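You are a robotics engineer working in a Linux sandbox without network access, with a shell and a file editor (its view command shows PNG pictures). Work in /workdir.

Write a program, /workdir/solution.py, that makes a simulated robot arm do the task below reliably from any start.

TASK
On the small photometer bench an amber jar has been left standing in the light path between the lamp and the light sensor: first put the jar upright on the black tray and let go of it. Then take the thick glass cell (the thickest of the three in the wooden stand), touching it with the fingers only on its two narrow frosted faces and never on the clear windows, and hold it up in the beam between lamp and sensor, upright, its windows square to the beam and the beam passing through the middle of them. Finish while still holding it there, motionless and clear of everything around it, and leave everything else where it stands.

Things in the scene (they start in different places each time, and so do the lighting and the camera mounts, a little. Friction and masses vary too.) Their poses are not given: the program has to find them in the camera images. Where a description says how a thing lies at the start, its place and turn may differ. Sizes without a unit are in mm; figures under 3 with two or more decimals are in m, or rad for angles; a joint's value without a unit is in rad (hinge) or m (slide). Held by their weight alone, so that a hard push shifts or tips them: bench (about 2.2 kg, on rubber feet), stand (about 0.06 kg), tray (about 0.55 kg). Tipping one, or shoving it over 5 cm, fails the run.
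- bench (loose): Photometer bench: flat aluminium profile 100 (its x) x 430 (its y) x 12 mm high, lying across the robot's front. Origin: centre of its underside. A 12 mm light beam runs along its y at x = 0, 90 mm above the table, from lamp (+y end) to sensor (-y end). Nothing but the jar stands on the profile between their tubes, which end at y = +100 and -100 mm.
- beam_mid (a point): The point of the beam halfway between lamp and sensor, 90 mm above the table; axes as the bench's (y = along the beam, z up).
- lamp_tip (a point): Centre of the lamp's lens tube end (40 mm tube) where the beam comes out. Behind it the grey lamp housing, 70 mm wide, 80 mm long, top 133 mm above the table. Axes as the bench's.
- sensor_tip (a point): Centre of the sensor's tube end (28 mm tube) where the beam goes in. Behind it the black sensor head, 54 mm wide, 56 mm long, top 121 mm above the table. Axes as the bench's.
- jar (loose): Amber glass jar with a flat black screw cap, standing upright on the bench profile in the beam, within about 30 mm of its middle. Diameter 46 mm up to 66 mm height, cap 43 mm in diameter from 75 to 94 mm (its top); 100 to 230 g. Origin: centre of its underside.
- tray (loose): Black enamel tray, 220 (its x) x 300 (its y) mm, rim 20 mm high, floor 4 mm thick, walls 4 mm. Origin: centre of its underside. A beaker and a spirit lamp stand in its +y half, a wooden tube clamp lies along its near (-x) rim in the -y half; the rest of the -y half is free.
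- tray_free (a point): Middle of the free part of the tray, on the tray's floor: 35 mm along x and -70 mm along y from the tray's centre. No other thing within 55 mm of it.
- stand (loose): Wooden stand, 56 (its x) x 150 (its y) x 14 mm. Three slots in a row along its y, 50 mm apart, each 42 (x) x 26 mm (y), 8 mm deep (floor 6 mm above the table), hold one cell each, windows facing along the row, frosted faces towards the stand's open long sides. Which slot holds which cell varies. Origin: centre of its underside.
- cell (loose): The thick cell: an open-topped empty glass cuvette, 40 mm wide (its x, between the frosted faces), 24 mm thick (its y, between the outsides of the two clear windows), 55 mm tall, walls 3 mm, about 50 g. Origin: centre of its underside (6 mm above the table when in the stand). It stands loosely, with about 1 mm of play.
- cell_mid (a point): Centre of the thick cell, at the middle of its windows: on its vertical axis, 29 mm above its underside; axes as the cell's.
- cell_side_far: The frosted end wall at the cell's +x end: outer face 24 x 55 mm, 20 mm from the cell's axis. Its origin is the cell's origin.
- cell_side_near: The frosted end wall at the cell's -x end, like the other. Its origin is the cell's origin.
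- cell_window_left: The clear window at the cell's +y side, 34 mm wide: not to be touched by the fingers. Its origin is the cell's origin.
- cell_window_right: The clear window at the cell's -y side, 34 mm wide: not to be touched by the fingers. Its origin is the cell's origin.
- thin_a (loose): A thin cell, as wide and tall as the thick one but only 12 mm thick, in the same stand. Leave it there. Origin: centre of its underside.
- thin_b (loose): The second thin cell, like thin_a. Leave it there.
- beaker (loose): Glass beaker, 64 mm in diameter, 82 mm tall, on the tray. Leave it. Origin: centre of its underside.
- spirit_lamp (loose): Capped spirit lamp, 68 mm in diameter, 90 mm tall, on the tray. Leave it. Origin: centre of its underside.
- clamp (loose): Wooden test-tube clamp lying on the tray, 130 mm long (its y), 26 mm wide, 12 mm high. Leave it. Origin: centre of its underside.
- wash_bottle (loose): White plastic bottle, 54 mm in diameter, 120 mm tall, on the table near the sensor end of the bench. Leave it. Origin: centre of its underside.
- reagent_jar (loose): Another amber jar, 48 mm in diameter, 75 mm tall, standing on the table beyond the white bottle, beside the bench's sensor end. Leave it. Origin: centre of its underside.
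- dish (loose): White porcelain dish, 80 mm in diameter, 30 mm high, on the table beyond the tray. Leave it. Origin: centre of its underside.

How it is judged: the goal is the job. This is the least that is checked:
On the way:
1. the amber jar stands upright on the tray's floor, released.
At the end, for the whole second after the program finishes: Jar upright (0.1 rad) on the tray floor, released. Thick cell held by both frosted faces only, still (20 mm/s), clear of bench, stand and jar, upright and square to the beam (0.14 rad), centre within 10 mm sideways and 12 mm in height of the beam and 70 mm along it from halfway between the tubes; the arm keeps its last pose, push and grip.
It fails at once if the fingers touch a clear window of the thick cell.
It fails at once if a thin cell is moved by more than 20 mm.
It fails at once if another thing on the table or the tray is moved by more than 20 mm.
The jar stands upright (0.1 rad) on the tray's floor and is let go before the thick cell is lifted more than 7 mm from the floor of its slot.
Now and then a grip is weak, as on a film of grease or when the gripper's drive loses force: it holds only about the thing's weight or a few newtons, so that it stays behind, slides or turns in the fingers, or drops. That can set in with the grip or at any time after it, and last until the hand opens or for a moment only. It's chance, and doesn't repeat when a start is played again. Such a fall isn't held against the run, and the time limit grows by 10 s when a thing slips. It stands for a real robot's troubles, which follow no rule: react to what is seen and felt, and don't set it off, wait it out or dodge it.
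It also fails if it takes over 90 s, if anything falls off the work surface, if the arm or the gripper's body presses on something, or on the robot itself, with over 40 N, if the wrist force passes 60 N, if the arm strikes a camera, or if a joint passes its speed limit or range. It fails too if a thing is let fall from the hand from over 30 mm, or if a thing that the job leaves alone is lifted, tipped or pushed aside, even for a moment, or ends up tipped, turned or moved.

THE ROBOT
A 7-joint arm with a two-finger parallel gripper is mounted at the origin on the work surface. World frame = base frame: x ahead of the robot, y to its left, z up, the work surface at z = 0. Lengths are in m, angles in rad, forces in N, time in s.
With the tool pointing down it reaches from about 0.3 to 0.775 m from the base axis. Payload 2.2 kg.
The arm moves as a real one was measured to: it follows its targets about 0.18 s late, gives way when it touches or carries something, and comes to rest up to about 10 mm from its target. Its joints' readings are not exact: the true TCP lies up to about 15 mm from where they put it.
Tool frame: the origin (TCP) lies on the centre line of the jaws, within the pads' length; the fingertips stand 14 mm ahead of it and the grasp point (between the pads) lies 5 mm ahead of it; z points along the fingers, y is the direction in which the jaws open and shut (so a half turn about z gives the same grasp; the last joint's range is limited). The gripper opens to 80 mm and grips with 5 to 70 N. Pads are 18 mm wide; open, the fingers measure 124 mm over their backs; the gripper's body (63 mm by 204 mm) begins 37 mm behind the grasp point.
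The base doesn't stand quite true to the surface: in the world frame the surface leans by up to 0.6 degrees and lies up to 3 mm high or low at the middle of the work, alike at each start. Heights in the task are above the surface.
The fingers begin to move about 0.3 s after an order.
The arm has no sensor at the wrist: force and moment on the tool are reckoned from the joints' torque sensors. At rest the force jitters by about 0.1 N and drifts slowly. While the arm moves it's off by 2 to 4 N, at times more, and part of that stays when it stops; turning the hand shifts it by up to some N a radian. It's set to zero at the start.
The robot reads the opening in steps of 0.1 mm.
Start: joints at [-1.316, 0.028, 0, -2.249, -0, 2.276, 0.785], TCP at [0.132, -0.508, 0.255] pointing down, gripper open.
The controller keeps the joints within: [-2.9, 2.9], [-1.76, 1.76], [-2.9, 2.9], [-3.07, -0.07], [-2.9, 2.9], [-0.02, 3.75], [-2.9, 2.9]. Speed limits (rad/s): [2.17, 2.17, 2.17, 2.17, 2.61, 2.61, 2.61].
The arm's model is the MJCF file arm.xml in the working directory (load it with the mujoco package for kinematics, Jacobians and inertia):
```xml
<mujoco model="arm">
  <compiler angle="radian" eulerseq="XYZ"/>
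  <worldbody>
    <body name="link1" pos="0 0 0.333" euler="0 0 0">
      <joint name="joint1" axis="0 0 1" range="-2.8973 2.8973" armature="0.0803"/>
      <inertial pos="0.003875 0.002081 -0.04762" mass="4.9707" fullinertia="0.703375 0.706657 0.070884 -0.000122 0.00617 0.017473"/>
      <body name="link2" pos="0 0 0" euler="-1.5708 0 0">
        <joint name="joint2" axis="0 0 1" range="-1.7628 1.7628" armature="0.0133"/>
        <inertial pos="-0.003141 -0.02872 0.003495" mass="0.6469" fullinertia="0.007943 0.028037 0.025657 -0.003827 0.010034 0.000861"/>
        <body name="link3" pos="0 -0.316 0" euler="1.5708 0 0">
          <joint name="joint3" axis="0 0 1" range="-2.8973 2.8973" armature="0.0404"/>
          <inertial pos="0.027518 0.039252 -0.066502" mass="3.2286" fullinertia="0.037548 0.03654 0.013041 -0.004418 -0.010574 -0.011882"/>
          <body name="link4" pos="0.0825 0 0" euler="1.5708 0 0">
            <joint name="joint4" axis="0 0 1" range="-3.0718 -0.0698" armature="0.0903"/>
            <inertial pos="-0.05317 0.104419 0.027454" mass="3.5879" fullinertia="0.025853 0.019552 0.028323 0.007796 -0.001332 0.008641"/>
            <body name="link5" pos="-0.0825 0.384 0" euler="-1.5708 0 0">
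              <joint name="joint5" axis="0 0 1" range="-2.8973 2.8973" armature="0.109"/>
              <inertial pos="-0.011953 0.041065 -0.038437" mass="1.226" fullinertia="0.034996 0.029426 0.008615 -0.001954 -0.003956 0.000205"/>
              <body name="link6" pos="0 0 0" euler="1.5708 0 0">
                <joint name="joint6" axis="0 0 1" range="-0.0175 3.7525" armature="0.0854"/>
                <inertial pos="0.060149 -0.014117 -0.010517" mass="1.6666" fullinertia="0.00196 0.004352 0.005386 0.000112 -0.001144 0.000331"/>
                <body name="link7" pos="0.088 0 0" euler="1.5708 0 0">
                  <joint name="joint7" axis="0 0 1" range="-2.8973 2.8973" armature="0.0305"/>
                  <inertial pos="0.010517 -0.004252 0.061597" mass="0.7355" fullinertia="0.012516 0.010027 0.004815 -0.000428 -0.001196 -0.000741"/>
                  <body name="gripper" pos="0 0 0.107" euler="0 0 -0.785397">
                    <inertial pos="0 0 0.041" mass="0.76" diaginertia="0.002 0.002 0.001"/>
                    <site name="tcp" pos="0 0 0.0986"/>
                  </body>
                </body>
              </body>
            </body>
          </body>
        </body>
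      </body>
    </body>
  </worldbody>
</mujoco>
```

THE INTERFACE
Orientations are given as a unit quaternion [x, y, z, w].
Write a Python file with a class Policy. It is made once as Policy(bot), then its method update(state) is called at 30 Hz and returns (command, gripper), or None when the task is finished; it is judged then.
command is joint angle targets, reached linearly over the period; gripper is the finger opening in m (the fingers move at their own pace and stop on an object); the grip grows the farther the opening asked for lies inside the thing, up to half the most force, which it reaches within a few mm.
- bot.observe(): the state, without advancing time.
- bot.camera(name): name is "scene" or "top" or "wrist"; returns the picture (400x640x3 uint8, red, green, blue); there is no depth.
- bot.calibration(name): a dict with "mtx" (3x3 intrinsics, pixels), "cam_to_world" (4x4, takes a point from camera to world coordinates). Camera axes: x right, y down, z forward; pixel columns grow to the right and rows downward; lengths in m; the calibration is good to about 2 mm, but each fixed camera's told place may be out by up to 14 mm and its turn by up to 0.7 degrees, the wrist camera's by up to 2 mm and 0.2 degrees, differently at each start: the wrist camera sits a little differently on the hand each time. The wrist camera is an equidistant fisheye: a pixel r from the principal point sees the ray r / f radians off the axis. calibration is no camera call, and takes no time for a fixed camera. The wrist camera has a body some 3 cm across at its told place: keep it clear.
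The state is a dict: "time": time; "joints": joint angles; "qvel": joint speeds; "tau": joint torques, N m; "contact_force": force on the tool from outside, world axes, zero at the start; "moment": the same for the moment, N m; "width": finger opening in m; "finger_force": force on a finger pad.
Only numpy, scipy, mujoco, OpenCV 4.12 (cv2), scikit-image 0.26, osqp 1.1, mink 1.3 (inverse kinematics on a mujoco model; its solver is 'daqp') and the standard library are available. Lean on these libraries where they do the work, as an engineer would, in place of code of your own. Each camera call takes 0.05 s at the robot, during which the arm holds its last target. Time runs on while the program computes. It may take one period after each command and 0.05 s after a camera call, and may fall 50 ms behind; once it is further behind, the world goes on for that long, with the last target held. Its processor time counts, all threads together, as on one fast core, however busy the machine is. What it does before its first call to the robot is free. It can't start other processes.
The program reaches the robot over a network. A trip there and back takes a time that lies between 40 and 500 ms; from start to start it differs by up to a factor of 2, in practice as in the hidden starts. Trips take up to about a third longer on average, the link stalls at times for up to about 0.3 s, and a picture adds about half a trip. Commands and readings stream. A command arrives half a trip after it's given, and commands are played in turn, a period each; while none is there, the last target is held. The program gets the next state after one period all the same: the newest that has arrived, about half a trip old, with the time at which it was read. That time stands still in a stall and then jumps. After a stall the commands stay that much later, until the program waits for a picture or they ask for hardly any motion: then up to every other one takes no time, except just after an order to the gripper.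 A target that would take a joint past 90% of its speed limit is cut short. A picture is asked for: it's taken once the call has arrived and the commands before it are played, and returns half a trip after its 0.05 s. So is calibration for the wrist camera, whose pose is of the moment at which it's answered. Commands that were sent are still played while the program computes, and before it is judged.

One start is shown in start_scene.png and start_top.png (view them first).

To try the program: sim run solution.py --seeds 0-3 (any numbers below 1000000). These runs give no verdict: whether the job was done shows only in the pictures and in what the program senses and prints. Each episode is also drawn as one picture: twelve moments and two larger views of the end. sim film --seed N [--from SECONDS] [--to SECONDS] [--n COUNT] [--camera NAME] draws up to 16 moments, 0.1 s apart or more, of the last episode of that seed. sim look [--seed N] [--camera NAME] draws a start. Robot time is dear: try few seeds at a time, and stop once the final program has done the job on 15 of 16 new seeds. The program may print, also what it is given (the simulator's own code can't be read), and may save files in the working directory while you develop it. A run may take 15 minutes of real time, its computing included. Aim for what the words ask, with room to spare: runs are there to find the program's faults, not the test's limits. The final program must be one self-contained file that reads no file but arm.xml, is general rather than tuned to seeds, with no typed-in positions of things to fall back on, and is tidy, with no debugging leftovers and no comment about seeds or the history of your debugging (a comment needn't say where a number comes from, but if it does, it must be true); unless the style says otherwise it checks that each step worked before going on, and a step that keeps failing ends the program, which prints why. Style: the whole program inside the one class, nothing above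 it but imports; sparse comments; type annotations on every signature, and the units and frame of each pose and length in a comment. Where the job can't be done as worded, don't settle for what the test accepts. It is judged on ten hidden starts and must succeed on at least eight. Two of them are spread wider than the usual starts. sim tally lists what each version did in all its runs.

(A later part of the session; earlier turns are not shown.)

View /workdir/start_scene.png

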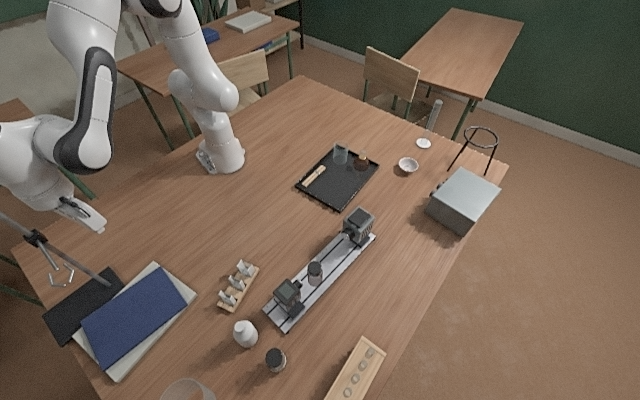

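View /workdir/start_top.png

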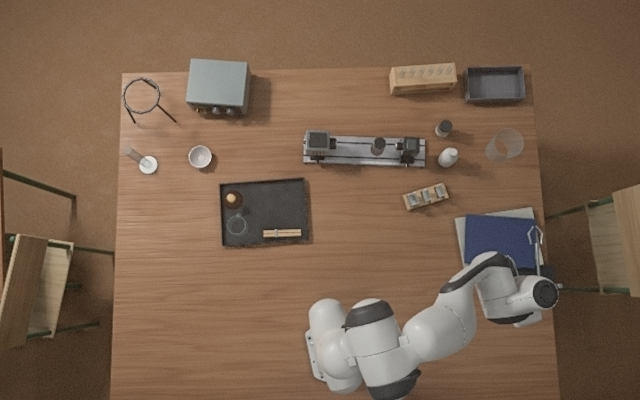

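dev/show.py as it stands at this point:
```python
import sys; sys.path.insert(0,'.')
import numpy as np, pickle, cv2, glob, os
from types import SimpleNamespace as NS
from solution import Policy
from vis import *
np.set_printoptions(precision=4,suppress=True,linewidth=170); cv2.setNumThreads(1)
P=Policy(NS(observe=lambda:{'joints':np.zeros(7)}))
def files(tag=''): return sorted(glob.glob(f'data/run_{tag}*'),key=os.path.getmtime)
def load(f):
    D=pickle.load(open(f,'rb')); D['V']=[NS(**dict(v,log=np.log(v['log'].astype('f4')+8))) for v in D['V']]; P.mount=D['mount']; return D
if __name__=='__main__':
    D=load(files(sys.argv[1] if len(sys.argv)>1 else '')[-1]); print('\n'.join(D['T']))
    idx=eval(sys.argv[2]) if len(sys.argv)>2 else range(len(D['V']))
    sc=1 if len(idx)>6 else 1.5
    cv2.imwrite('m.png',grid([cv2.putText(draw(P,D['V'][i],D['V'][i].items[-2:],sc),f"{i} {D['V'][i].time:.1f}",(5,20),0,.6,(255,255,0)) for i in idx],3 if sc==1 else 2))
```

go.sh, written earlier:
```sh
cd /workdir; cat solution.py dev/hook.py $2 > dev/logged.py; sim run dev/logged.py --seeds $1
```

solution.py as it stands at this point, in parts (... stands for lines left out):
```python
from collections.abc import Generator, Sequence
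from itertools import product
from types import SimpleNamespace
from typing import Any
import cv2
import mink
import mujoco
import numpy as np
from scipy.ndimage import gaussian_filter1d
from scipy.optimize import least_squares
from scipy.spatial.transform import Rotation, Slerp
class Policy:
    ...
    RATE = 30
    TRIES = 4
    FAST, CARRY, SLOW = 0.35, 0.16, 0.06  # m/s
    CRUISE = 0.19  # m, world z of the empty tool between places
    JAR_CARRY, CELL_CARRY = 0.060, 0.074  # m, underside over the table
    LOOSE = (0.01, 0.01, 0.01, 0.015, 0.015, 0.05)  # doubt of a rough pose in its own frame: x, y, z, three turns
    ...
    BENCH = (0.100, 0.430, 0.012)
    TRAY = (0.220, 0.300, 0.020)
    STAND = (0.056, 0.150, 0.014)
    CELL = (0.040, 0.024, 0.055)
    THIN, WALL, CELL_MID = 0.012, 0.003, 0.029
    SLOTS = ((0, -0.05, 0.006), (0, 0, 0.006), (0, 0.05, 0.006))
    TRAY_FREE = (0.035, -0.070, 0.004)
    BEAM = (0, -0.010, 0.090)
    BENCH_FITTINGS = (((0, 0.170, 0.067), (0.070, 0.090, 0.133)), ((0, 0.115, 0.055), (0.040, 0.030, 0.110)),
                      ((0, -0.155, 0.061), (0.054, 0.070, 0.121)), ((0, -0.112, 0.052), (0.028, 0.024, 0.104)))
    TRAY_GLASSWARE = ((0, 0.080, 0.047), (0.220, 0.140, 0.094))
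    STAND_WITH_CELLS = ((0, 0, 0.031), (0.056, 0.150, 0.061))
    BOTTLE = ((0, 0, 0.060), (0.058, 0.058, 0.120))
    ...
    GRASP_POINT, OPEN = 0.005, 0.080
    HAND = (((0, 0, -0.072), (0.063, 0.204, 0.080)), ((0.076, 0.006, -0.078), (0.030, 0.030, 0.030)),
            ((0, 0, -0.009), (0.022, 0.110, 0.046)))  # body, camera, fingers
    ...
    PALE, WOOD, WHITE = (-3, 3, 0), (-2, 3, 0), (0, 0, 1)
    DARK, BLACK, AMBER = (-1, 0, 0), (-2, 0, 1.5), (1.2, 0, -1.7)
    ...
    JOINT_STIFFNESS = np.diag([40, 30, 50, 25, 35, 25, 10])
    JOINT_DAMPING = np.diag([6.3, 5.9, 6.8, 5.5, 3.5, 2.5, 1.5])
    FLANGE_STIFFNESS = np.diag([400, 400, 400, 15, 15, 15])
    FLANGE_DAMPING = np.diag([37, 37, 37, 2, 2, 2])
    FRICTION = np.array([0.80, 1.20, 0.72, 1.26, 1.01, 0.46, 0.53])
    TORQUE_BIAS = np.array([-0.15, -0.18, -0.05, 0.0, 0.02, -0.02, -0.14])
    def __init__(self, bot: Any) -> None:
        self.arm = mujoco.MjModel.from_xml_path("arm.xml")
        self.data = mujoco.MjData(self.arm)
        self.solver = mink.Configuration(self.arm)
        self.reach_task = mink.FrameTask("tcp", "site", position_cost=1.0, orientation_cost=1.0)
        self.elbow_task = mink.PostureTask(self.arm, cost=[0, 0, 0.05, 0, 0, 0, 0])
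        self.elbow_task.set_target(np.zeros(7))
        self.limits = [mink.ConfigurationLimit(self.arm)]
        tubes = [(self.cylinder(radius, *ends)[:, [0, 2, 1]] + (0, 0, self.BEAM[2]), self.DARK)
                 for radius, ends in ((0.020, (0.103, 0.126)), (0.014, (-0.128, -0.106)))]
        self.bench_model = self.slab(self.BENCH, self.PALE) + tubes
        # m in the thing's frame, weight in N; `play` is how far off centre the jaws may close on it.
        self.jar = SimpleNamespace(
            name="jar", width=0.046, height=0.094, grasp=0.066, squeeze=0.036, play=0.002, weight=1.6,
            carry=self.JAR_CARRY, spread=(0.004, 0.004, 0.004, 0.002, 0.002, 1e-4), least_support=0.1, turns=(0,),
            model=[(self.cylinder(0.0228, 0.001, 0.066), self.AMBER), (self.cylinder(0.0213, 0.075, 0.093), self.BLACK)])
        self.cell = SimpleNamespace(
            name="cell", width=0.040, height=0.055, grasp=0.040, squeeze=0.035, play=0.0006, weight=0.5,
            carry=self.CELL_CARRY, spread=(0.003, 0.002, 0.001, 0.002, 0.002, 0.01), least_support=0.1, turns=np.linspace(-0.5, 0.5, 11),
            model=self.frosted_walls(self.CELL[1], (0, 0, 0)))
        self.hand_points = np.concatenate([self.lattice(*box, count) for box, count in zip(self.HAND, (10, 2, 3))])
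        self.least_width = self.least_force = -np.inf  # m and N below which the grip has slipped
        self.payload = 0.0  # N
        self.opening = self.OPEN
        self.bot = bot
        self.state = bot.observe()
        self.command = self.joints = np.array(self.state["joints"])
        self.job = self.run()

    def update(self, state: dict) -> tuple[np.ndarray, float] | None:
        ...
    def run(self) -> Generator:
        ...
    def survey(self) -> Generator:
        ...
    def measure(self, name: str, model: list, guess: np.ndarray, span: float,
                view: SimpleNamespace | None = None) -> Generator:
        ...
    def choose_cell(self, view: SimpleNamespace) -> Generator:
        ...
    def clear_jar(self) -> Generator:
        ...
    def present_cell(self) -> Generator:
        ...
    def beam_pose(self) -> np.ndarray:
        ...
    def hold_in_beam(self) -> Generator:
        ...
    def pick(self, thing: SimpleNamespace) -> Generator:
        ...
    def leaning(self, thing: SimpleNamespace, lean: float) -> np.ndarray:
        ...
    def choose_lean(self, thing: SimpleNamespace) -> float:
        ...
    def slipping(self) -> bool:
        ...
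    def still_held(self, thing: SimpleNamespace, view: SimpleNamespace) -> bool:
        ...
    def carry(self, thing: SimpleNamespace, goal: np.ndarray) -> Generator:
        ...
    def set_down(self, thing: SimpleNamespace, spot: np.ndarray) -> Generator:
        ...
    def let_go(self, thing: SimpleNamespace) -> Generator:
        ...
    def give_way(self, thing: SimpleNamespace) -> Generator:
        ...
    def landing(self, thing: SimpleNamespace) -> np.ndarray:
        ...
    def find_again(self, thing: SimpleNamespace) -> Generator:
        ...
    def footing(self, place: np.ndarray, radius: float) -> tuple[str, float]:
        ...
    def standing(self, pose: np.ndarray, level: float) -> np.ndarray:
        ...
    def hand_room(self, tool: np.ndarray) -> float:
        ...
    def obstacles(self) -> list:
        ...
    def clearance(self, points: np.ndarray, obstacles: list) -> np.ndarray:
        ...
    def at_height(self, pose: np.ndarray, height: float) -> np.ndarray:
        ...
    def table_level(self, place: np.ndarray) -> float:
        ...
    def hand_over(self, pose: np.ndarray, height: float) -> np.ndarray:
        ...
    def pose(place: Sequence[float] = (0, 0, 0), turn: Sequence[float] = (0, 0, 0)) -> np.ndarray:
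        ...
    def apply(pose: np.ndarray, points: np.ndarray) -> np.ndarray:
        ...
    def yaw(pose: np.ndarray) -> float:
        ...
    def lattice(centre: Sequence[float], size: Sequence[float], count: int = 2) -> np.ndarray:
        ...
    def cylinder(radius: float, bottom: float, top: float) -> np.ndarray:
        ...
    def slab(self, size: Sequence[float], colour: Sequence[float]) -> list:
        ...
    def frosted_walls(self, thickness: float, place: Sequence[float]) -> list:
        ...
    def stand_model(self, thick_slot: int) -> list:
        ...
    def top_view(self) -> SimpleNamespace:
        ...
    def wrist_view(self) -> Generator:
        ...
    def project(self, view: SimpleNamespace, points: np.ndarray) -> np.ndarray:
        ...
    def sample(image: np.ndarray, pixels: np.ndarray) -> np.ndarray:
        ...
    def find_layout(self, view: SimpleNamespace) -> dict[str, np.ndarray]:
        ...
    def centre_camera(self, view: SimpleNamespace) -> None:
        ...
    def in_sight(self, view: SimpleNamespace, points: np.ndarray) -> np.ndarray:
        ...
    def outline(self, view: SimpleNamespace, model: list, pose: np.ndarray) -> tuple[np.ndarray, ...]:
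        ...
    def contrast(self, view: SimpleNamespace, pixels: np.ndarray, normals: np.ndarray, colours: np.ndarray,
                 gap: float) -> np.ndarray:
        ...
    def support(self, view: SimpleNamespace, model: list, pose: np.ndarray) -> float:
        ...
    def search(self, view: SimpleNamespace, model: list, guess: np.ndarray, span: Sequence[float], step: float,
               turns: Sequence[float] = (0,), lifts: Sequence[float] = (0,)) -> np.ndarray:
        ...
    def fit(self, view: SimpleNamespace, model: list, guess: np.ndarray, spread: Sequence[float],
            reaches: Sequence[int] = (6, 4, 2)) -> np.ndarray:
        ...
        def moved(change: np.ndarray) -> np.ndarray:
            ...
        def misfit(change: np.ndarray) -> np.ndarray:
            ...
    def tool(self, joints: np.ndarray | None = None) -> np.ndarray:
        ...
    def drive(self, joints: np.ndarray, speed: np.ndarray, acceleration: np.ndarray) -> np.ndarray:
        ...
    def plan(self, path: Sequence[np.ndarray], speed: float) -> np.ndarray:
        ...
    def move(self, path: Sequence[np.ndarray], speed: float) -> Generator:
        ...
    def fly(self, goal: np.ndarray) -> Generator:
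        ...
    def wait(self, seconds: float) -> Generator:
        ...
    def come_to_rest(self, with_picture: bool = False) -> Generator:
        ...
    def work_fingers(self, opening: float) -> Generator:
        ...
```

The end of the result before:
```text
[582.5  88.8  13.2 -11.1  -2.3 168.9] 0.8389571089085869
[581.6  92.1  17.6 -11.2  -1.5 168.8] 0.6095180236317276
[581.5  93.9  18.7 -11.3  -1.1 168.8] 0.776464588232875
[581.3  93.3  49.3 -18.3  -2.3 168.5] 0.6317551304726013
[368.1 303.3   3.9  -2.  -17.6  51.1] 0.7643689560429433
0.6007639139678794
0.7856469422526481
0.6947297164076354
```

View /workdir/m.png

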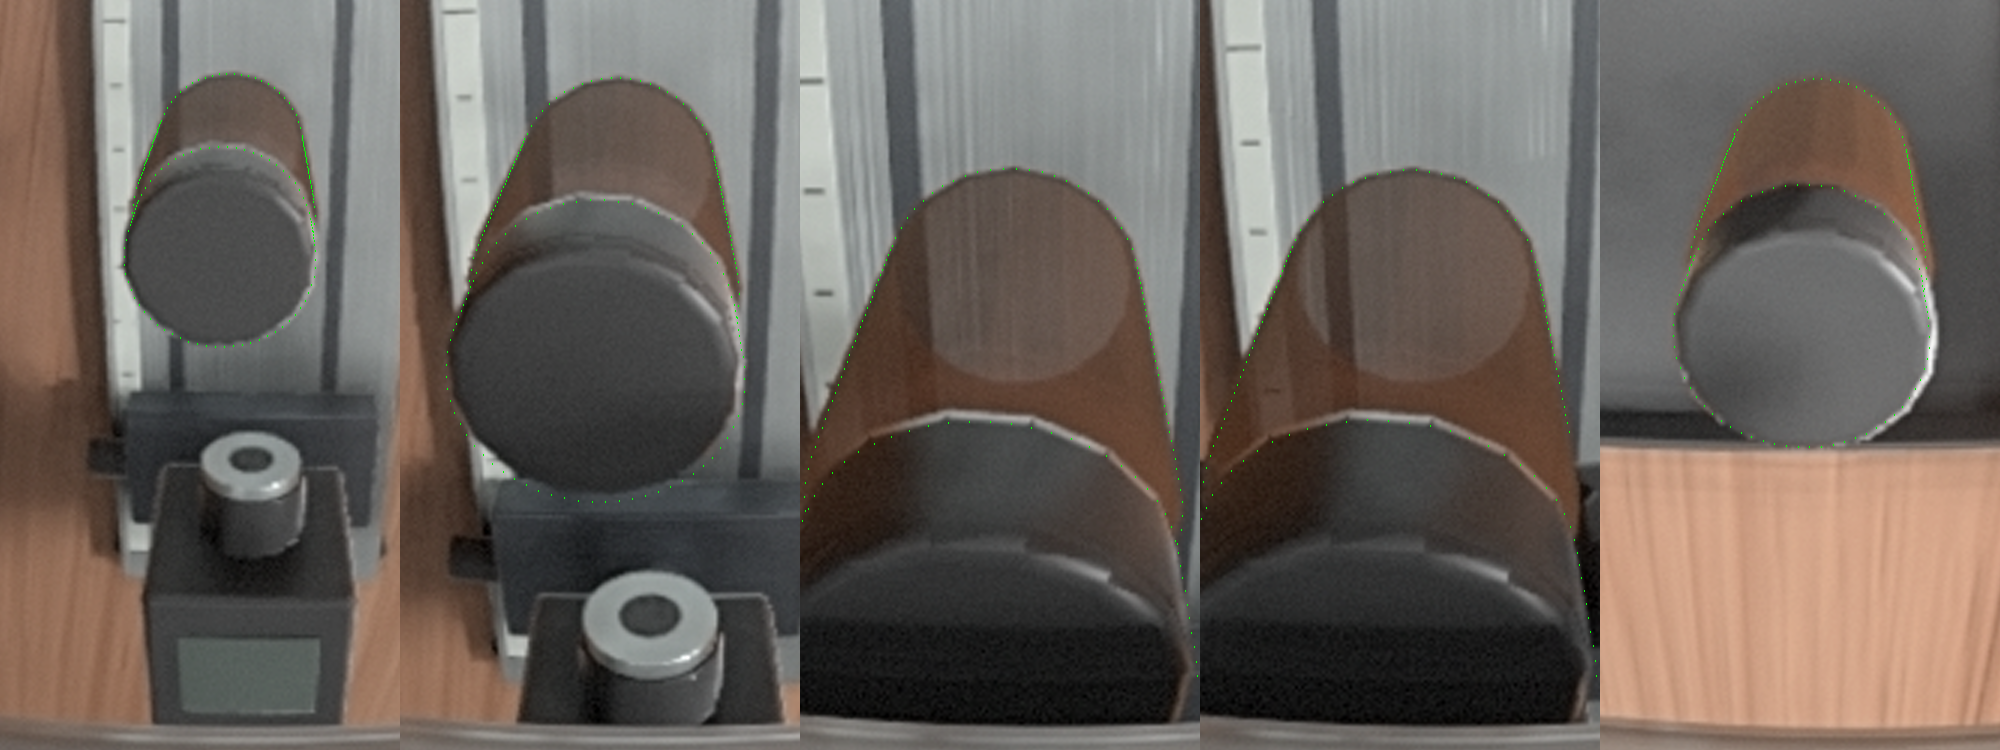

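```bash
cd /workdir; sed -i 's/self.cylinder(0.0213, 0.075, 0.093)/self.cylinder(0.0212, 0.075, 0.092)/' solution.py; sh dev/go.sh 109; sh dev/go.sh 17; sh dev/go.sh 0; cat > dev/txt.py <<'E'
from show import *
for f in files()[-int(sys.argv[1]):]:
    print('=====',f); print('\n'.join(l for l in load(f)['T'] if '--- view' not in l))
E
python dev/txt.py 3
```

```text
seed 109: ran (55.41 s, 1.48 s of it while the program computed)
  peaks (forces smoothed over 0.04 s; joint_speed as a share of its limit): {'wrist_N': 9.45, 'joint_speed': 0.47}
  printed:
    The cell slipped at 35.9 s.
    beam error mm/mrad [ 0.1  0.1  1.5  2.2  1.1 -2.9]
    Done at 53.9 s: the jar is on the tray and the thick cell is in the beam.
    saved 530_179
seed 109 drawn, picture: /workdir/pics/film_7_109.png
1 run
seed 17: ran (6.15 s, 0.45 s of it while the program computed)
  peaks (forces smoothed over 0.04 s; joint_speed as a share of its limit): {'wrist_N': 1.49, 'joint_speed': 0.5}
  printed:
    Stopped at 4.3 s: the wrist camera does not show the pads
    saved 515_309
seed 17 drawn, picture: /workdir/pics/film_8_17.png
1 run
seed 0: ran (54.38 s, 2.23 s of it while the program computed)
  peaks (forces smoothed over 0.04 s; joint_speed as a share of its limit): {'wrist_N': 9.56, 'joint_speed': 0.47}
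  printed:
    The cell slipped at 36.3 s.
    beam error mm/mrad [ -0.5  -0.4   0.3 -17.5  -1.1  -7.1]
    Done at 52.9 s: the jar is on the tray and the thick cell is in the beam.
    saved 400_189
seed 0 drawn, picture: /workdir/pics/film_9_0.png
1 run
===== data/run_530_179_18015.pk
  0.0 {'bench': array([650. , -45. , -26.1]), 'tray': array([465., 255.,   0.]), 'stand': array([ 530. , -180. , -127.7]), 'bottle': array([ 575., -390.,    0.])}
  4.7 rest err(tool) [ 0.6 -0.1 -0.4 -0.3 -0.1 -0.6] F [ 0.8 -3.1  1.1] w 0.4 0.0
  4.7    support 1 1.0 [ 537.8 -159.3    7.2   -4.3    0.4 -119.2]
  4.7    support 7 0.48 [ 537.7 -160.7    5.9   16.2   -7.  -118.1]
  4.7    support 7 0.621 [ 537.9 -158.4    8.3  -17.    -5.6 -121.8]
  4.7    support 7 0.598 [ 537.9 -158.4    8.2  -22.7   -6.6 -121.2]
  6.5 rest err(tool) [ 0.5 -0.2 -0.  -0.1  0.   0. ] F [ 3.4 -2.6 -0.5] w 80.0 0.0
  6.5    support 7 0.477 [ 538.1 -158.4    7.3  -12.4   -7.3 -118.2]
  6.5    support 7 0.531 [ 538.2 -158.4    7.1  -17.1   -4.7 -118.1]
  6.5    support 7 0.586 [ 538.2 -158.2    7.1  -23.2   -6.1 -118.7]
  8.0 rest err(tool) [ 0.8 -0.4 -0.5 -0.1 -0.5 -0.7] F [-1.7 -2.8  1.9] w 80.0 0.0
  8.0    support 7 0.427 [ 537.3 -159.8    6.8  -20.2    0.9 -120.8]
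  8.0    support 7 0.521 [ 537.3 -159.8    6.8  -20.7   -0.2 -119.2]
  8.0    support 7 0.663 [ 537.5 -159.7    7.   -26.5    1.  -120.1]
 11.2 rest err(tool) [-0.6  1.   0.1 -0.4 -0.5  0.8] F [ 1.4 -3.2 -0.2] w 80.0 0.0
 11.2    support 1 0.986 [486.7 278.7   1.1 -17.1 -13.8 -37.3]
 13.9 rest err(tool) [-0.3 -0.2 -0.4 -0.6 -0.6 -0.2] F [ 1.5 -2.5  1.9] w 80.0 0.0
 13.9    support 3 0.673 [666.8 -26.9  10.3 -17.4 -22.6 -56.3]
 13.9 lean jar 0.0
 15.9 rest err(tool) [ 0.2 -0.3 -0.6 -0.2 -0.1  0.2] F [ 3.3 -1.6  2.9] w 72.0 0.0
 15.9    support 2 0.912 [653.7 -35.   18.4 -17.6 -21.7 -56.3]
 18.0 rest err(tool) [ 0.3 -0.3 -1.  -0.3  0.  -0.1] F [ 2.7 -1.9  1.7] w 72.0 0.0
 18.0    support 2 0.938 [653.3 -33.3  19.4 -17.9 -20.8 -56.3]
 21.2 rest err(tool) [ 0.  -0.8  0.7  1.4 -0.   0.1] F [ 2.8 -0.4 -2.3] w 45.0 35.0
 21.2    support 2 0.79 [652.1 -33.3  70.3 -40.5 -15.  -56.6]
 21.2    in hand True [ -0.3  -0.1   0.7 -22.6   4.3  -0.1]
 27.1 rest err(tool) [ 0.2  2.3 -8.1 -7.6  2.7  0.5] F [-1.  -1.7  4.1] w 45.0 35.0
 29.9 rest err(tool) [-0.8  0.4 -0.4 -0.8 -0.3  0.7] F [ 2.4 -1.8 -0.6] w 72.0 0.0
 29.9    support 2 0.711 [522.7 206.2   7.5 -15.5 -15.5 -37.6]
 29.9 lean cell -0.24000000000000002
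 32.9 rest err(tool) [ 0.4 -0.7  0.1  2.3  0.2  0.2] F [ 1.7 -2.2  1.3] w 80.0 0.0
 32.9    support 2 0.518 [ 546.7 -103.9   12.   -26.4    0.5 -115.1]
 34.8 rest err(tool) [ 0.4 -0.8 -0.4  2.2  0.2  0.3] F [ 4.8 -3.1  2.8] w 80.0 0.0
 34.8    support 2 0.502 [ 546.5 -103.1   12.5  -26.2   -0.2 -109.5]
 36.3 rest err(tool) [-0.   0.  -0.  -0.1 -0.   0. ] F [ 5.  -3.1  3. ] w 43.6 33.1
 36.3    support 2 0.193 [ 547.4 -103.3   13.   -27.9 -239.1 -103.1]
 36.3    in hand True [ 0.5 -0.1 -4.5 -0.9  1.   0. ]
 38.9 rest err(tool) [ -0.8   1.1 -11.   -6.2  -0.5   1.4] F [-0.7 -2.5  6.7] w 43.6 33.4
 41.6 rest err(tool) [ 0.1 -0.3 -0.4 -0.2 -0.2  0.1] F [ 1.9 -2.3  0.6] w 66.0 0.0
 41.6    support 2 0.665 [569.8 -35.9  12.9 -17.2 -23.7 -62.4]
 41.6 lean cell 0.0
 43.6 rest err(tool) [ 0.  -0.2 -0.6 -0.5 -0.1  0.3] F [ 1.3 -2.7  1. ] w 66.0 0.0
 43.6    support 2 0.541 [569.7 -34.8  13.2 -17.4 -23.2 -61.7]
 45.5 rest err(tool) [ 0.4 -0.3 -0.7 -0.3 -0.1 -0.2] F [ 2.2 -2.7  0.9] w 66.0 0.0
 45.5    support 2 0.505 [569.5 -33.9  13.  -17.4 -22.8 -62.8]
 48.9 rest err(tool) [-0.3 -0.2 -0.7 -0.3 -0.3  0.5] F [ 3.3 -3.1 -1.1] w 39.8 34.9
 48.9    support 2 0.575 [569.3 -33.7  84.6 -12.6 -21.6 -64.1]
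 48.9    in hand True [-0.   0.4  0.8  5.   1.6 -0.8]
 51.9 rest err(tool) [ 0.3 -0.4 -1.1 -0.4  0.2 -0. ] F [ 3.  -1.8  1.3] w 39.8 34.9
 51.9    support 2 0.601 [664.5 -35.5  72.7 -16.2 -21.2 -57.5]
 51.9    in hand True [-0.1 -0.   0.2  0.9  1.8 -1.2]
 51.9    support 3 0.955 [666.2 -26.9   7.4 -17.9 -22.5 -53.4]
 53.2 rest err(tool) [ 0.2  0.2 -1.2 -0.5 -0.1  0.4] F [ 2.1 -2.   2.5] w 39.8 34.9
 53.2    support 2 0.622 [664.4 -35.5  69.8 -14.7 -21.6 -55.4]
 53.2    in hand True [-0.1  0.   0.1  3.2  1.5 -1.5]
 53.2    support 3 0.976 [666.2 -26.9   7.3 -18.1 -22.5 -52.2]
 53.9 rest err(tool) [-0. -0.  0.  0.  0.  0.] F [ 2.8 -2.6  2.3] w 39.8 34.9
 53.9    support 2 0.621 [664.4 -35.6  69.9 -16.1 -21.5 -55.4]
 53.9    in hand True [-0.1 -0.   0.1  1.8  1.6 -1.5]
 53.9    support 3 0.974 [666.2 -26.9   7.2 -18.4 -22.5 -52.4]
 53.9 BEAM True [ 0.1  0.1  1.5  2.2  1.1 -2.9]
===== data/run_515_309_18028.pk
  0.0 {'bench': array([ 645. , -145. ,  -26.1]), 'tray': array([385., 285.,  50.]), 'stand': array([ 515. , -310. ,  229.8]), 'bottle': array([ 565., -430.,    0.])}
  4.7 rest err(tool) [ 1.4  0.  -0.9  0.8  0.9 -1.6] F [ 0.4 -5.1  2.9] w 0.4 0.0
===== data/run_400_189_18094.pk
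  0.0 {'bench': array([ 555. ,  -70. , -182.6]), 'tray': array([400., 425.,   0.]), 'stand': array([ 400. , -190. ,  -76.6]), 'bottle': array([ 605., -375.,    0.])}
  4.6 rest err(tool) [ 0.4 -0.1  0.1  0.3  0.2 -0.4] F [ -4.9 -11.4  -0.8] w 0.4 0.0
  4.6    support 1 0.891 [ 396.2 -215.7    1.2   24.1    3.   -79.8]
  4.6    support 7 0.329 [ 396.5 -215.6    3.5   43.6   -9.3  -76.1]
  4.6    support 7 0.257 [ 396.7 -215.6    4.1   39.7  -12.5  -75.7]
  4.6    support 7 0.315 [ 396.5 -215.6    3.5   48.   -10.5  -77. ]
  6.3 rest err(tool) [ 0.6 -0.2 -0.1  0.5  0.3 -0.4] F [ -3.5 -10.1  -1.8] w 80.0 0.0
  6.3    support 7 0.195 [ 395.4 -216.8    2.8   10.6    6.2  -62.8]
  6.3    support 7 0.077 [ 395.3 -217.1    3.2   12.8    5.1  -63. ]
  6.3    support 7 0.082 [ 395.5 -216.8    1.9   17.7   24.2  -66.6]
  9.9 rest err(tool) [-0.7  1.2  0.3 -0.8 -0.6  0.8] F [ -4.8 -13.7  -1.7] w 80.0 0.0
  9.9    support 1 0.993 [401.1 417.4  -1.   -3.7  -8.8 -17.3]
 12.8 rest err(tool) [-0.   0.2 -0.1 -0.4 -0.9 -0.4] F [-6.  -9.2 -0.4] w 80.0 0.0
 12.8    support 3 0.684 [ 553.2  -87.6    9.1    7.8   -0.1 -169.9]
 12.8 lean jar 0.0
 14.7 rest err(tool) [-0.1 -0.  -0.2 -0.5 -0.3 -0. ] F [ -6.  -11.9   0.2] w 72.0 0.0
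 14.7    support 2 0.883 [ 569.1  -47.4   17.4    7.2   -1.3 -169.9]
 16.7 rest err(tool) [-0.1 -0.1 -0.6 -0.6 -0.3  0.2] F [ -6.8 -10.4   0.8] w 72.0 0.0
 16.7    support 2 0.83 [ 569.3  -46.3   17.8    6.5   -2.1 -169.9]
 19.6 rest err(tool) [ 0.2 -0.4 -0.5 -0.3 -0.2 -0.4] F [ -5.4 -10.3  -4.8] w 45.1 35.0
 19.6    support 2 0.779 [ 569.1  -46.6   71.7  -22.    -4.4 -169.4]
 19.6    in hand True [  0.2  -0.4   2.2 -28.4  -2.    0.1]
 25.6 rest err(tool) [  0.7   2.6 -10.2  -6.9   4.9   0.4] F [ -6.3 -12.5   3.3] w 45.1 35.0
 28.4 rest err(tool) [-1.1  0.9 -0.7 -1.  -0.5  0.8] F [ -5.5 -10.6  -1.1] w 72.0 0.0
 28.4    support 2 0.773 [439.5 346.5   6.9  -2.6 -12.1 -17.7]
 28.4 lean cell -0.12
 32.1 rest err(tool) [ 1.  -0.5  0.2  1.8  1.1 -0.4] F [ -4.1 -11.5   0.6] w 75.6 0.0
 32.1    support 2 0.26 [ 390.  -272.6    8.3   10.6    6.4  -62.5]
 34.0 rest err(tool) [ 1.2 -0.6 -0.2  1.7  1.4 -0.6] F [ -5.  -11.2  -0.9] w 75.6 0.0
 34.0    support 2 0.226 [ 390.5 -272.8    8.4   10.6    6.4  -60. ]
 35.3 rest err(tool) [ 1.1 -0.5 -0.2  0.6  0.6 -0.1] F [ -5.  -10.6  -0.9] w 75.6 0.0
 35.3    support 2 0.265 [ 390.2 -272.8    8.6   10.7    6.6  -57.6]
 36.5 rest err(tool) [ 0.  0.  0.  0. -0. -0.] F [ -5.  -10.8  -0.7] w 35.0 0.0
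 39.2 rest err(tool) [ 1.  -0.1 -0.3  0.3  0.2 -0.4] F [-4.4 -9.6 -2.1] w 66.0 0.0
 39.2    support 2 0.231 [ 395.  -263.8    8.4    7.5    9.7 -457. ]
 39.2    support 2 0.483 [ 393.3 -245.4   15.    10.2    5.4  -52.7]
 39.2 lean cell -0.12
 42.3 rest err(tool) [ 0.8 -0.5  0.2  1.8  1.  -0.3] F [ -4.1 -12.2  -0.5] w 75.6 0.0
 42.3    support 2 0.755 [ 395.4 -243.    14.6   10.1    5.7  -64. ]
 44.1 rest err(tool) [ 1.  -0.7 -0.   1.8  1.2 -0.5] F [ -6.  -11.5   0.1] w 75.6 0.0
 44.1    support 2 0.645 [ 396.1 -242.6   14.     9.9    5.6  -67.6]
 45.3 rest err(tool) [ 1.  -0.6 -0.1  1.6  1.2 -0.6] F [ -6.1 -12.1  -0.8] w 75.6 0.0
 45.3    support 2 0.594 [ 396.2 -242.6   13.9    9.8    5.5  -69.1]
 48.4 rest err(tool) [ 0.8 -0.2 -0.4  0.  -0.1 -0.4] F [ -4.4 -11.7  -2.8] w 41.0 33.5
 48.4    support 2 0.098 [ 395.9 -242.    74.9  -14.5    5.6  -69.3]
 48.4    in hand True [ -0.1  -0.2  -2.4 -24.2   0.1  -0.6]
 52.3 rest err(tool) [-0.1 -0.3 -0.5 -0.6 -0.4  0.1] F [ -6.5 -12.7  -2.5] w 41.0 33.5
 52.3    support 2 0.079 [ 550.9  -98.1   67.7  -11.2   -1.  -170.8]
 52.3    in hand True [ -0.3  -0.2  -2.8 -18.5  -0.3  -0.9]
 52.3    support 3 0.922 [ 553.1  -87.6    6.6    6.7   -0.1 -165.8]
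 52.9 rest err(tool) [-0.  0. -0. -0. -0. -0.] F [ -6.2 -12.9  -2.8] w 41.0 33.5
 52.9    support 2 0.077 [ 550.9  -98.1   67.7  -12.1   -1.2 -170.7]
 52.9    in hand True [ -0.3  -0.2  -2.8 -19.4  -0.5  -0.8]
 52.9    support 3 0.898 [ 553.1  -87.6    6.4    5.5   -0.1 -163.6]
 52.9 BEAM True [ -0.5  -0.4   0.3 -17.5  -1.1  -7.1]
```

```bash
cd /workdir; python dev/show.py 530 "[0,1,2,9,10,11,12,14,16]" >/dev/null; cp m.png m0.png;  python dev/show.py 400 "[0,1,3,8,10,11,12,15,17]" >/dev/null; cp m.png m1.png; python dev/show.py 515 "[0,0]" >/dev/null
```

View /workdir/m0.png

View /workdir/m1.png

View /workdir/m.png

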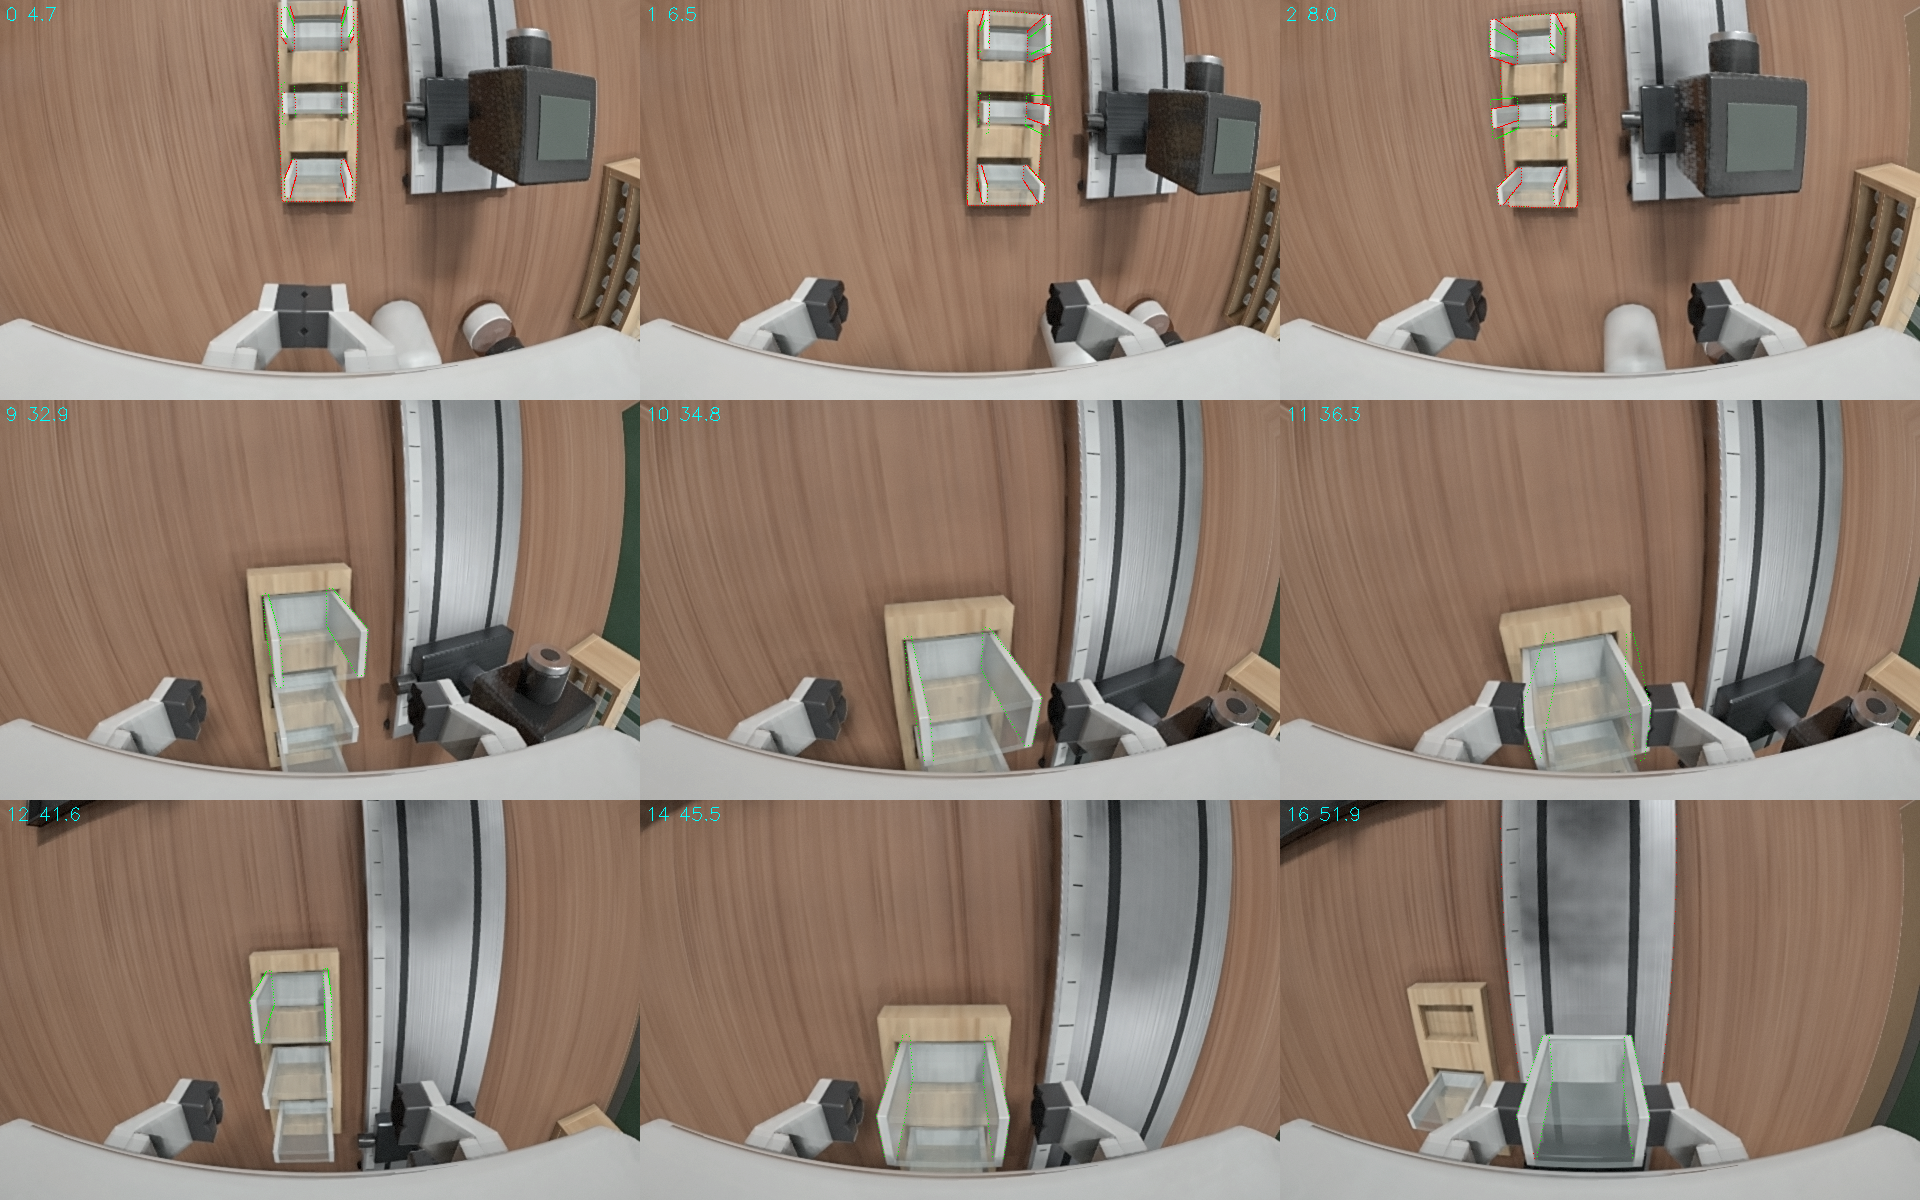

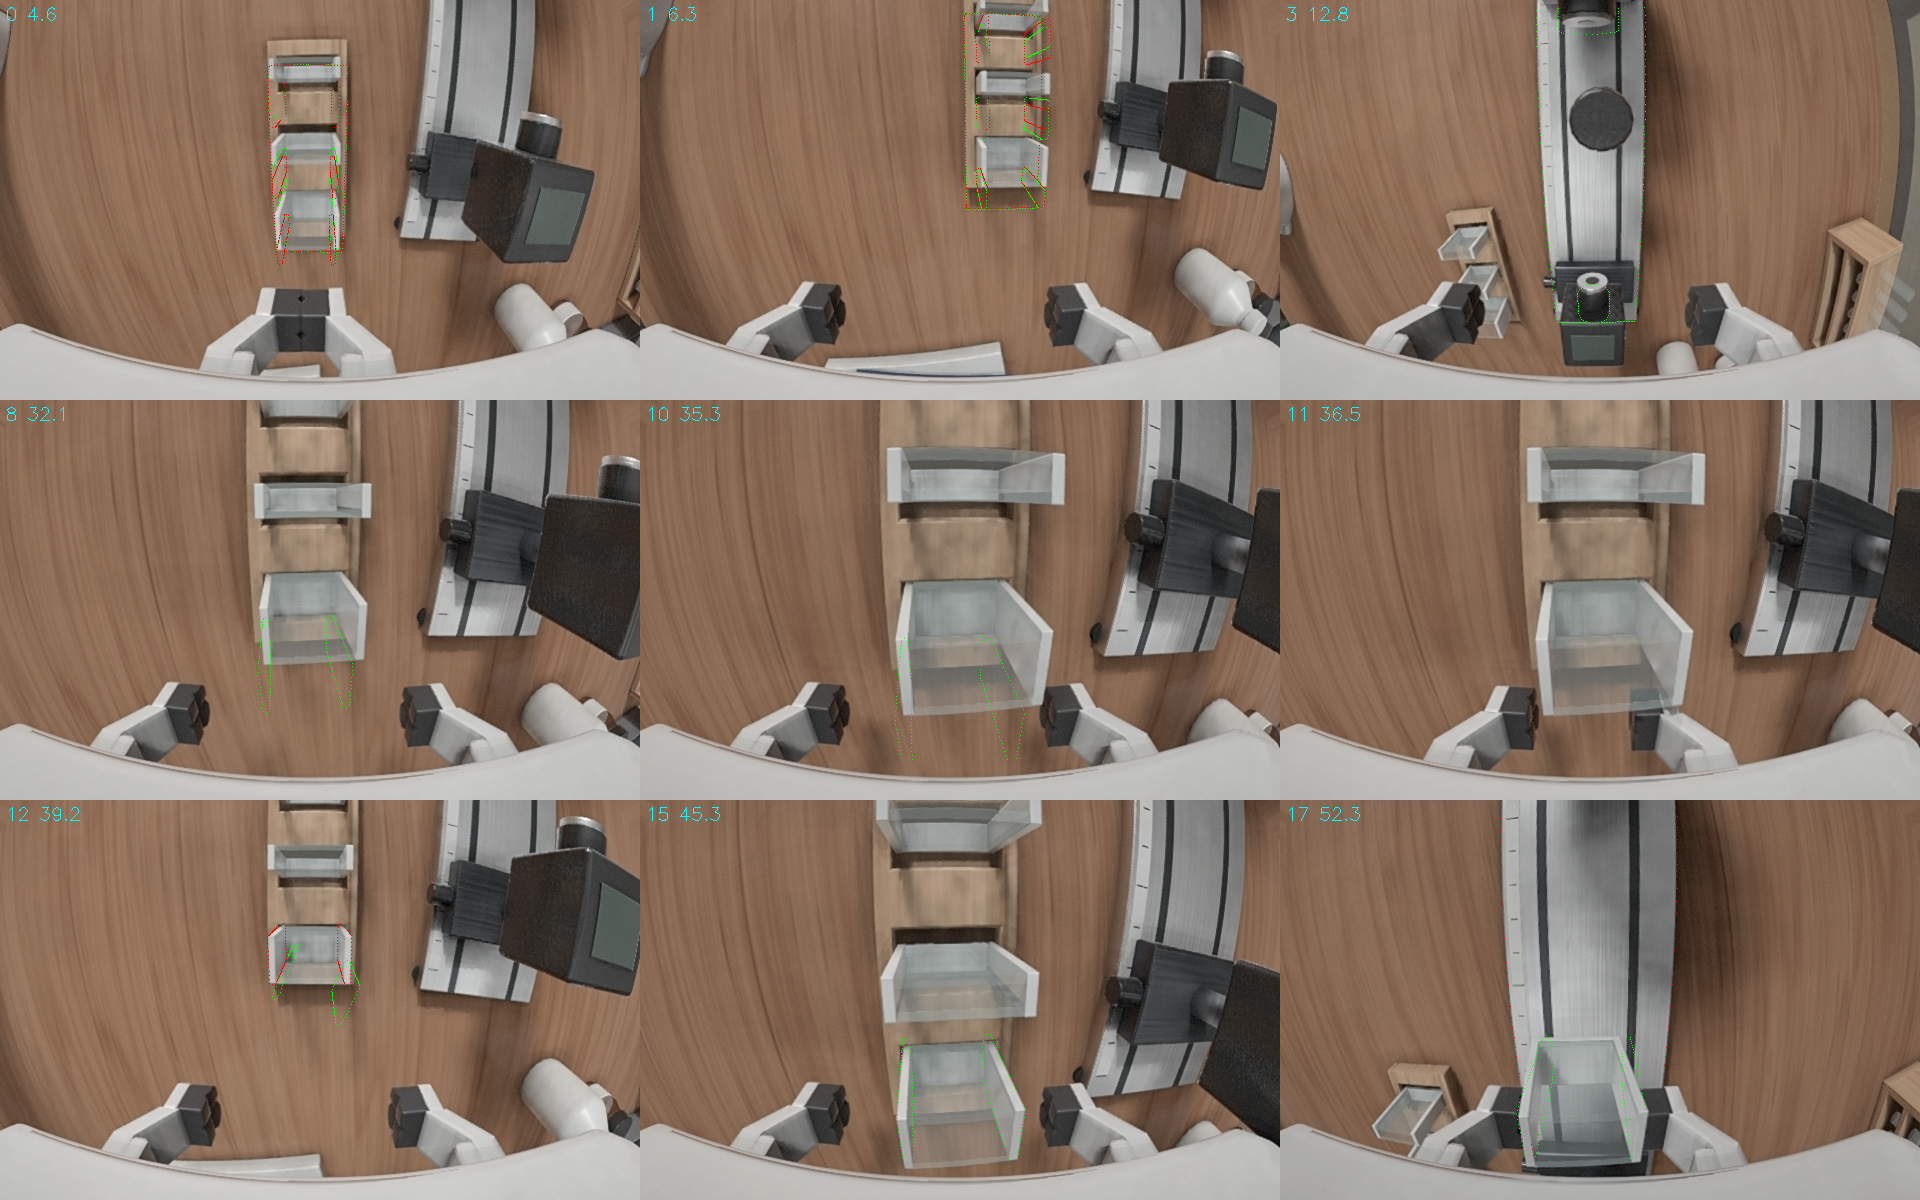

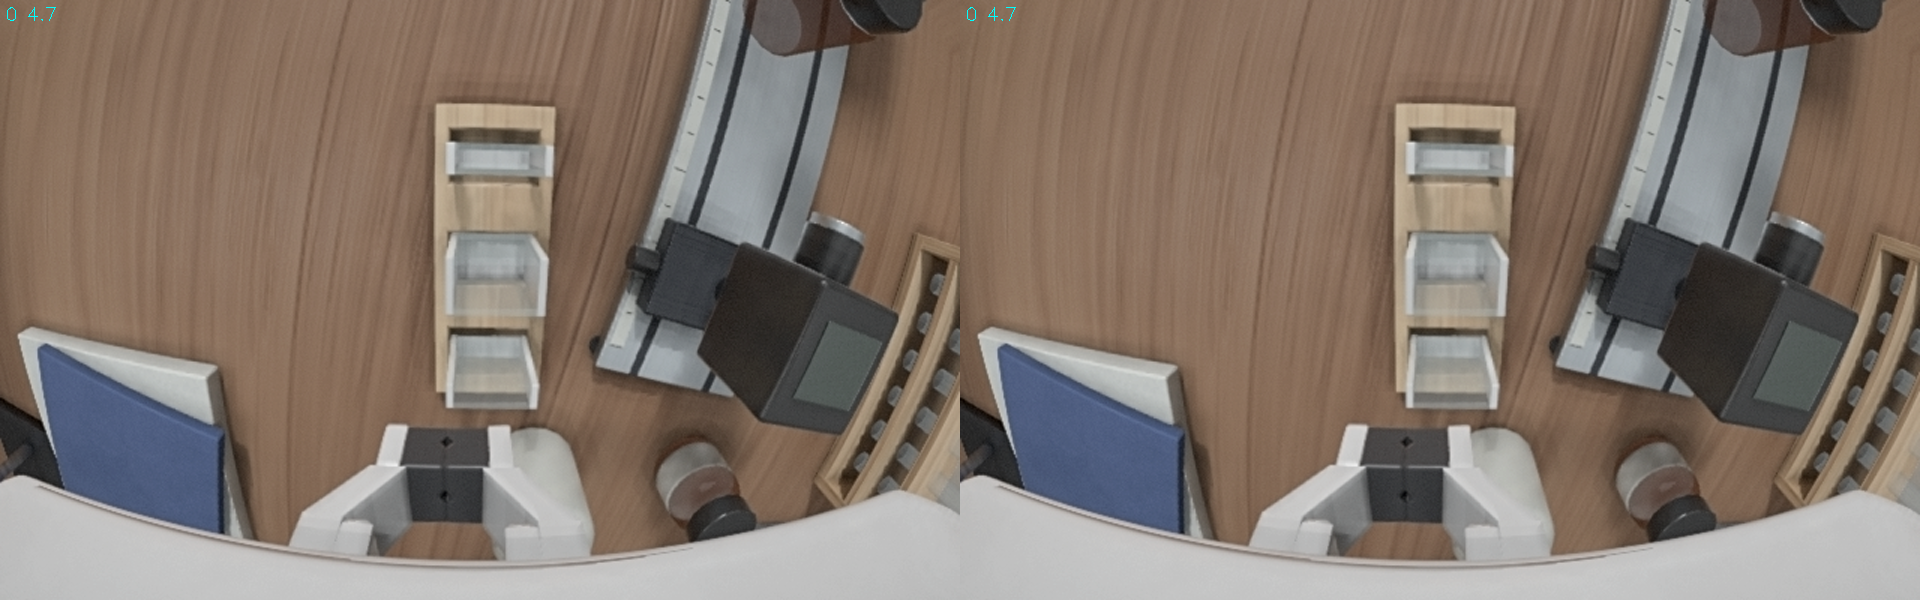

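```bash
cd /workdir; cat > dev/a8.py <<'E'
from show import *
from scipy.spatial.transform import Rotation as R
from scipy.ndimage import gaussian_filter1d
import time
def s(T): return (np.r_[T[:3,3],R.from_matrix(T[:3,:3]).as_euler('xyz')]*1000).round(1)
for f in files():
    D=load(f); v=D['V'][0]; P.mount=np.linalg.solve(v.tool,v.pose)
    across, along = np.arange(-0.016, 0.0161, 0.0001), np.linspace(0.0, 0.010, 11)
    pad=np.array([[(0.009, y, z) for y in across] for z in along]); pr=P.sample(v.log,P.project(v,P.apply(v.tool,pad))); 
    sl=gaussian_filter1d(pr.mean(2),3,order=1,axis=1); print(f,P.mount[1,3],'\n',across[sl[:,:160].argmin(1)]*1000,'\n',across[160+sl[:,160:].argmax(1)]*1000)
    rough=P.find_layout(D['top'])['stand']
    for v in D['V'][:3]:
        if np.linalg.norm((v.tool-rough)[:2,3])>0.12: continue
        t=time.time()
        M=P.stand_model(-1)
        p=P.search(v,M,rough,(.06,.06),.003,(-.05,0,.05),(-.012,0,.012)); p=P.fit(v,M,p,P.LOOSE); print(' ',s(p),round(P.support(v,M,p),2),round(time.time()-t,2))
        ps=[P.fit(v,P.stand_model(i),p,P.LOOSE,(4,2)) for i in range(3)]; su=np.array([P.support(v,P.stand_model(i),q) for i,q in enumerate(ps)]); p=ps[su.argmax()]
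        pts=np.array([[[(x,y+sy,0.061) for y in (-.009,0,.009)] for x in (-.0185,.0185)] for _,sy,_ in P.SLOTS])
        b=P.sample(v.log[...,2],P.project(v,P.apply(p,pts)).reshape(1,-1,2)).reshape(3,2,3)
        print('    ',su,(b.min(2)-b[:,:,1]).mean(1))
L=pickle.load(open('data/layouts.pk','rb')); X=[]
for sd,o in L:
    B=P.pose((*o['bench'][1:3],0),(0,0,o['bench'][3])); S=P.pose((*o['stand'][1:3],0),(0,0,o['stand'][3]))
    for sl in P.SLOTS:
        p=P.apply(np.linalg.solve(B,S),np.array(sl))
        if abs(p[1]+.155)<0.06: X.append((round(p[0]*1000),round(p[1]*1000),sd,sl[1]))
print(sorted(X,reverse=True)[:20])
E
python dev/a8.py
```

```text
data/run_420_254_17808.pk 0.007481649569360212 
 [-9.2 -9.3 -9.3 -9.3 -9.3 -9.3 -9.2 -9.2 -9.2 -9.3 -9.3] 
 [9.3 9.3 9.3 9.3 9.3 1.  1.1 9.3 9.4 9.4 9.4]
  [ 430.2 -291.4    9.4  -21.2   -3.9 -333.5] 0.75 0.2
     [0.5967 0.7842 0.6879] [-0.7902 -0.0057 -0.6604]
data/run_530_179_18015.pk 0.00452402061017808 
 [-9.5 -9.6 -9.5 -9.5 -9.5 -9.4 -9.5 -9.5 -9.5 -9.4 -9.5] 
 [9.5 9.4 9.4 9.4 9.5 9.5 9.6 9.5 9.5 9.4 9.4]
  [ 538.  -158.2    8.6  -17.8   -6.5 -121.8] 0.69 0.17
     [0.451  0.6198 0.5933] [-1.3413 -0.4386 -0.003 ]
  [ 538.1 -158.2    7.2  -22.3   -5.7 -117.8] 0.62 0.14
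     [0.4854 0.5239 0.5849] [-1.11   -1.1365 -0.0175]
  [ 537.4 -159.8    6.8  -22.5   -1.4 -119.1] 0.65 0.18
     [0.4282 0.5008 0.6614] [-1.0139 -1.0897 -0.0026]
data/run_515_309_18028.pk 0.005775076333311021 
 [-10.6 -10.6 -10.6 -10.5 -10.6 -10.6 -10.6  -1.9 -10.5 -10.6 -10.5] 
 [8.5 8.7 8.7 8.7 8.7 8.7 8.6 8.6 8.6 8.5 8.5]
  [ 534.2 -334.9   11.4  -21.5    9.7  212.2] 0.76 0.19
     [0.6504 0.8292 0.7045] [-0.9029 -0.0109 -0.8407]
data/run_400_189_18094.pk 0.005432452271682993 
 [-9.3 -9.4 -9.3 -9.3 -0.5 -0.9 -9.3 -9.3 -9.3 -9.3 -9.3] 
 [9.4 9.3 9.3 9.3 0.4 0.1 9.2 9.2 9.4 9.4 9.3]
  [ 398.2 -197.6    7.5  -26.4   -4.6  -65.5] 0.66 0.17
     [0.7655 0.5898 0.5912] [-0.0051 -0.6335 -0.9292]
  [ 396.4 -197.6    6.5  -26.6    1.9  -65.7] 0.61 0.14
     [0.7426 0.3861 0.4942] [-0.0182 -1.0333 -0.6446]
[(-109, -194, 14, 0.05), (-112, -97, 109, 0.05), (-113, -152, 53, 0.05), (-115, -147, 109, 0), (-117, -102, 78, 0.05), (-118, -141, 79, -0.05), (-118, -194, 10, -0.05), (-118, -197, 109, -0.05), (-120, -116, 51, -0.05), (-121, -155, 127, 0.05), (-122, -201, 53, 0), (-123, -180, 35, 0.05), (-126, -168, 17, 0), (-126, -205, 20, 0.05), (-126, -206, 31, -0.05), (-130, -192, 94, 0), (-130, -192, 0, -0.05), (-132, -194, 13, 0.05), (-133, -142, 0, 0), (-135, -149, 78, 0)]
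```

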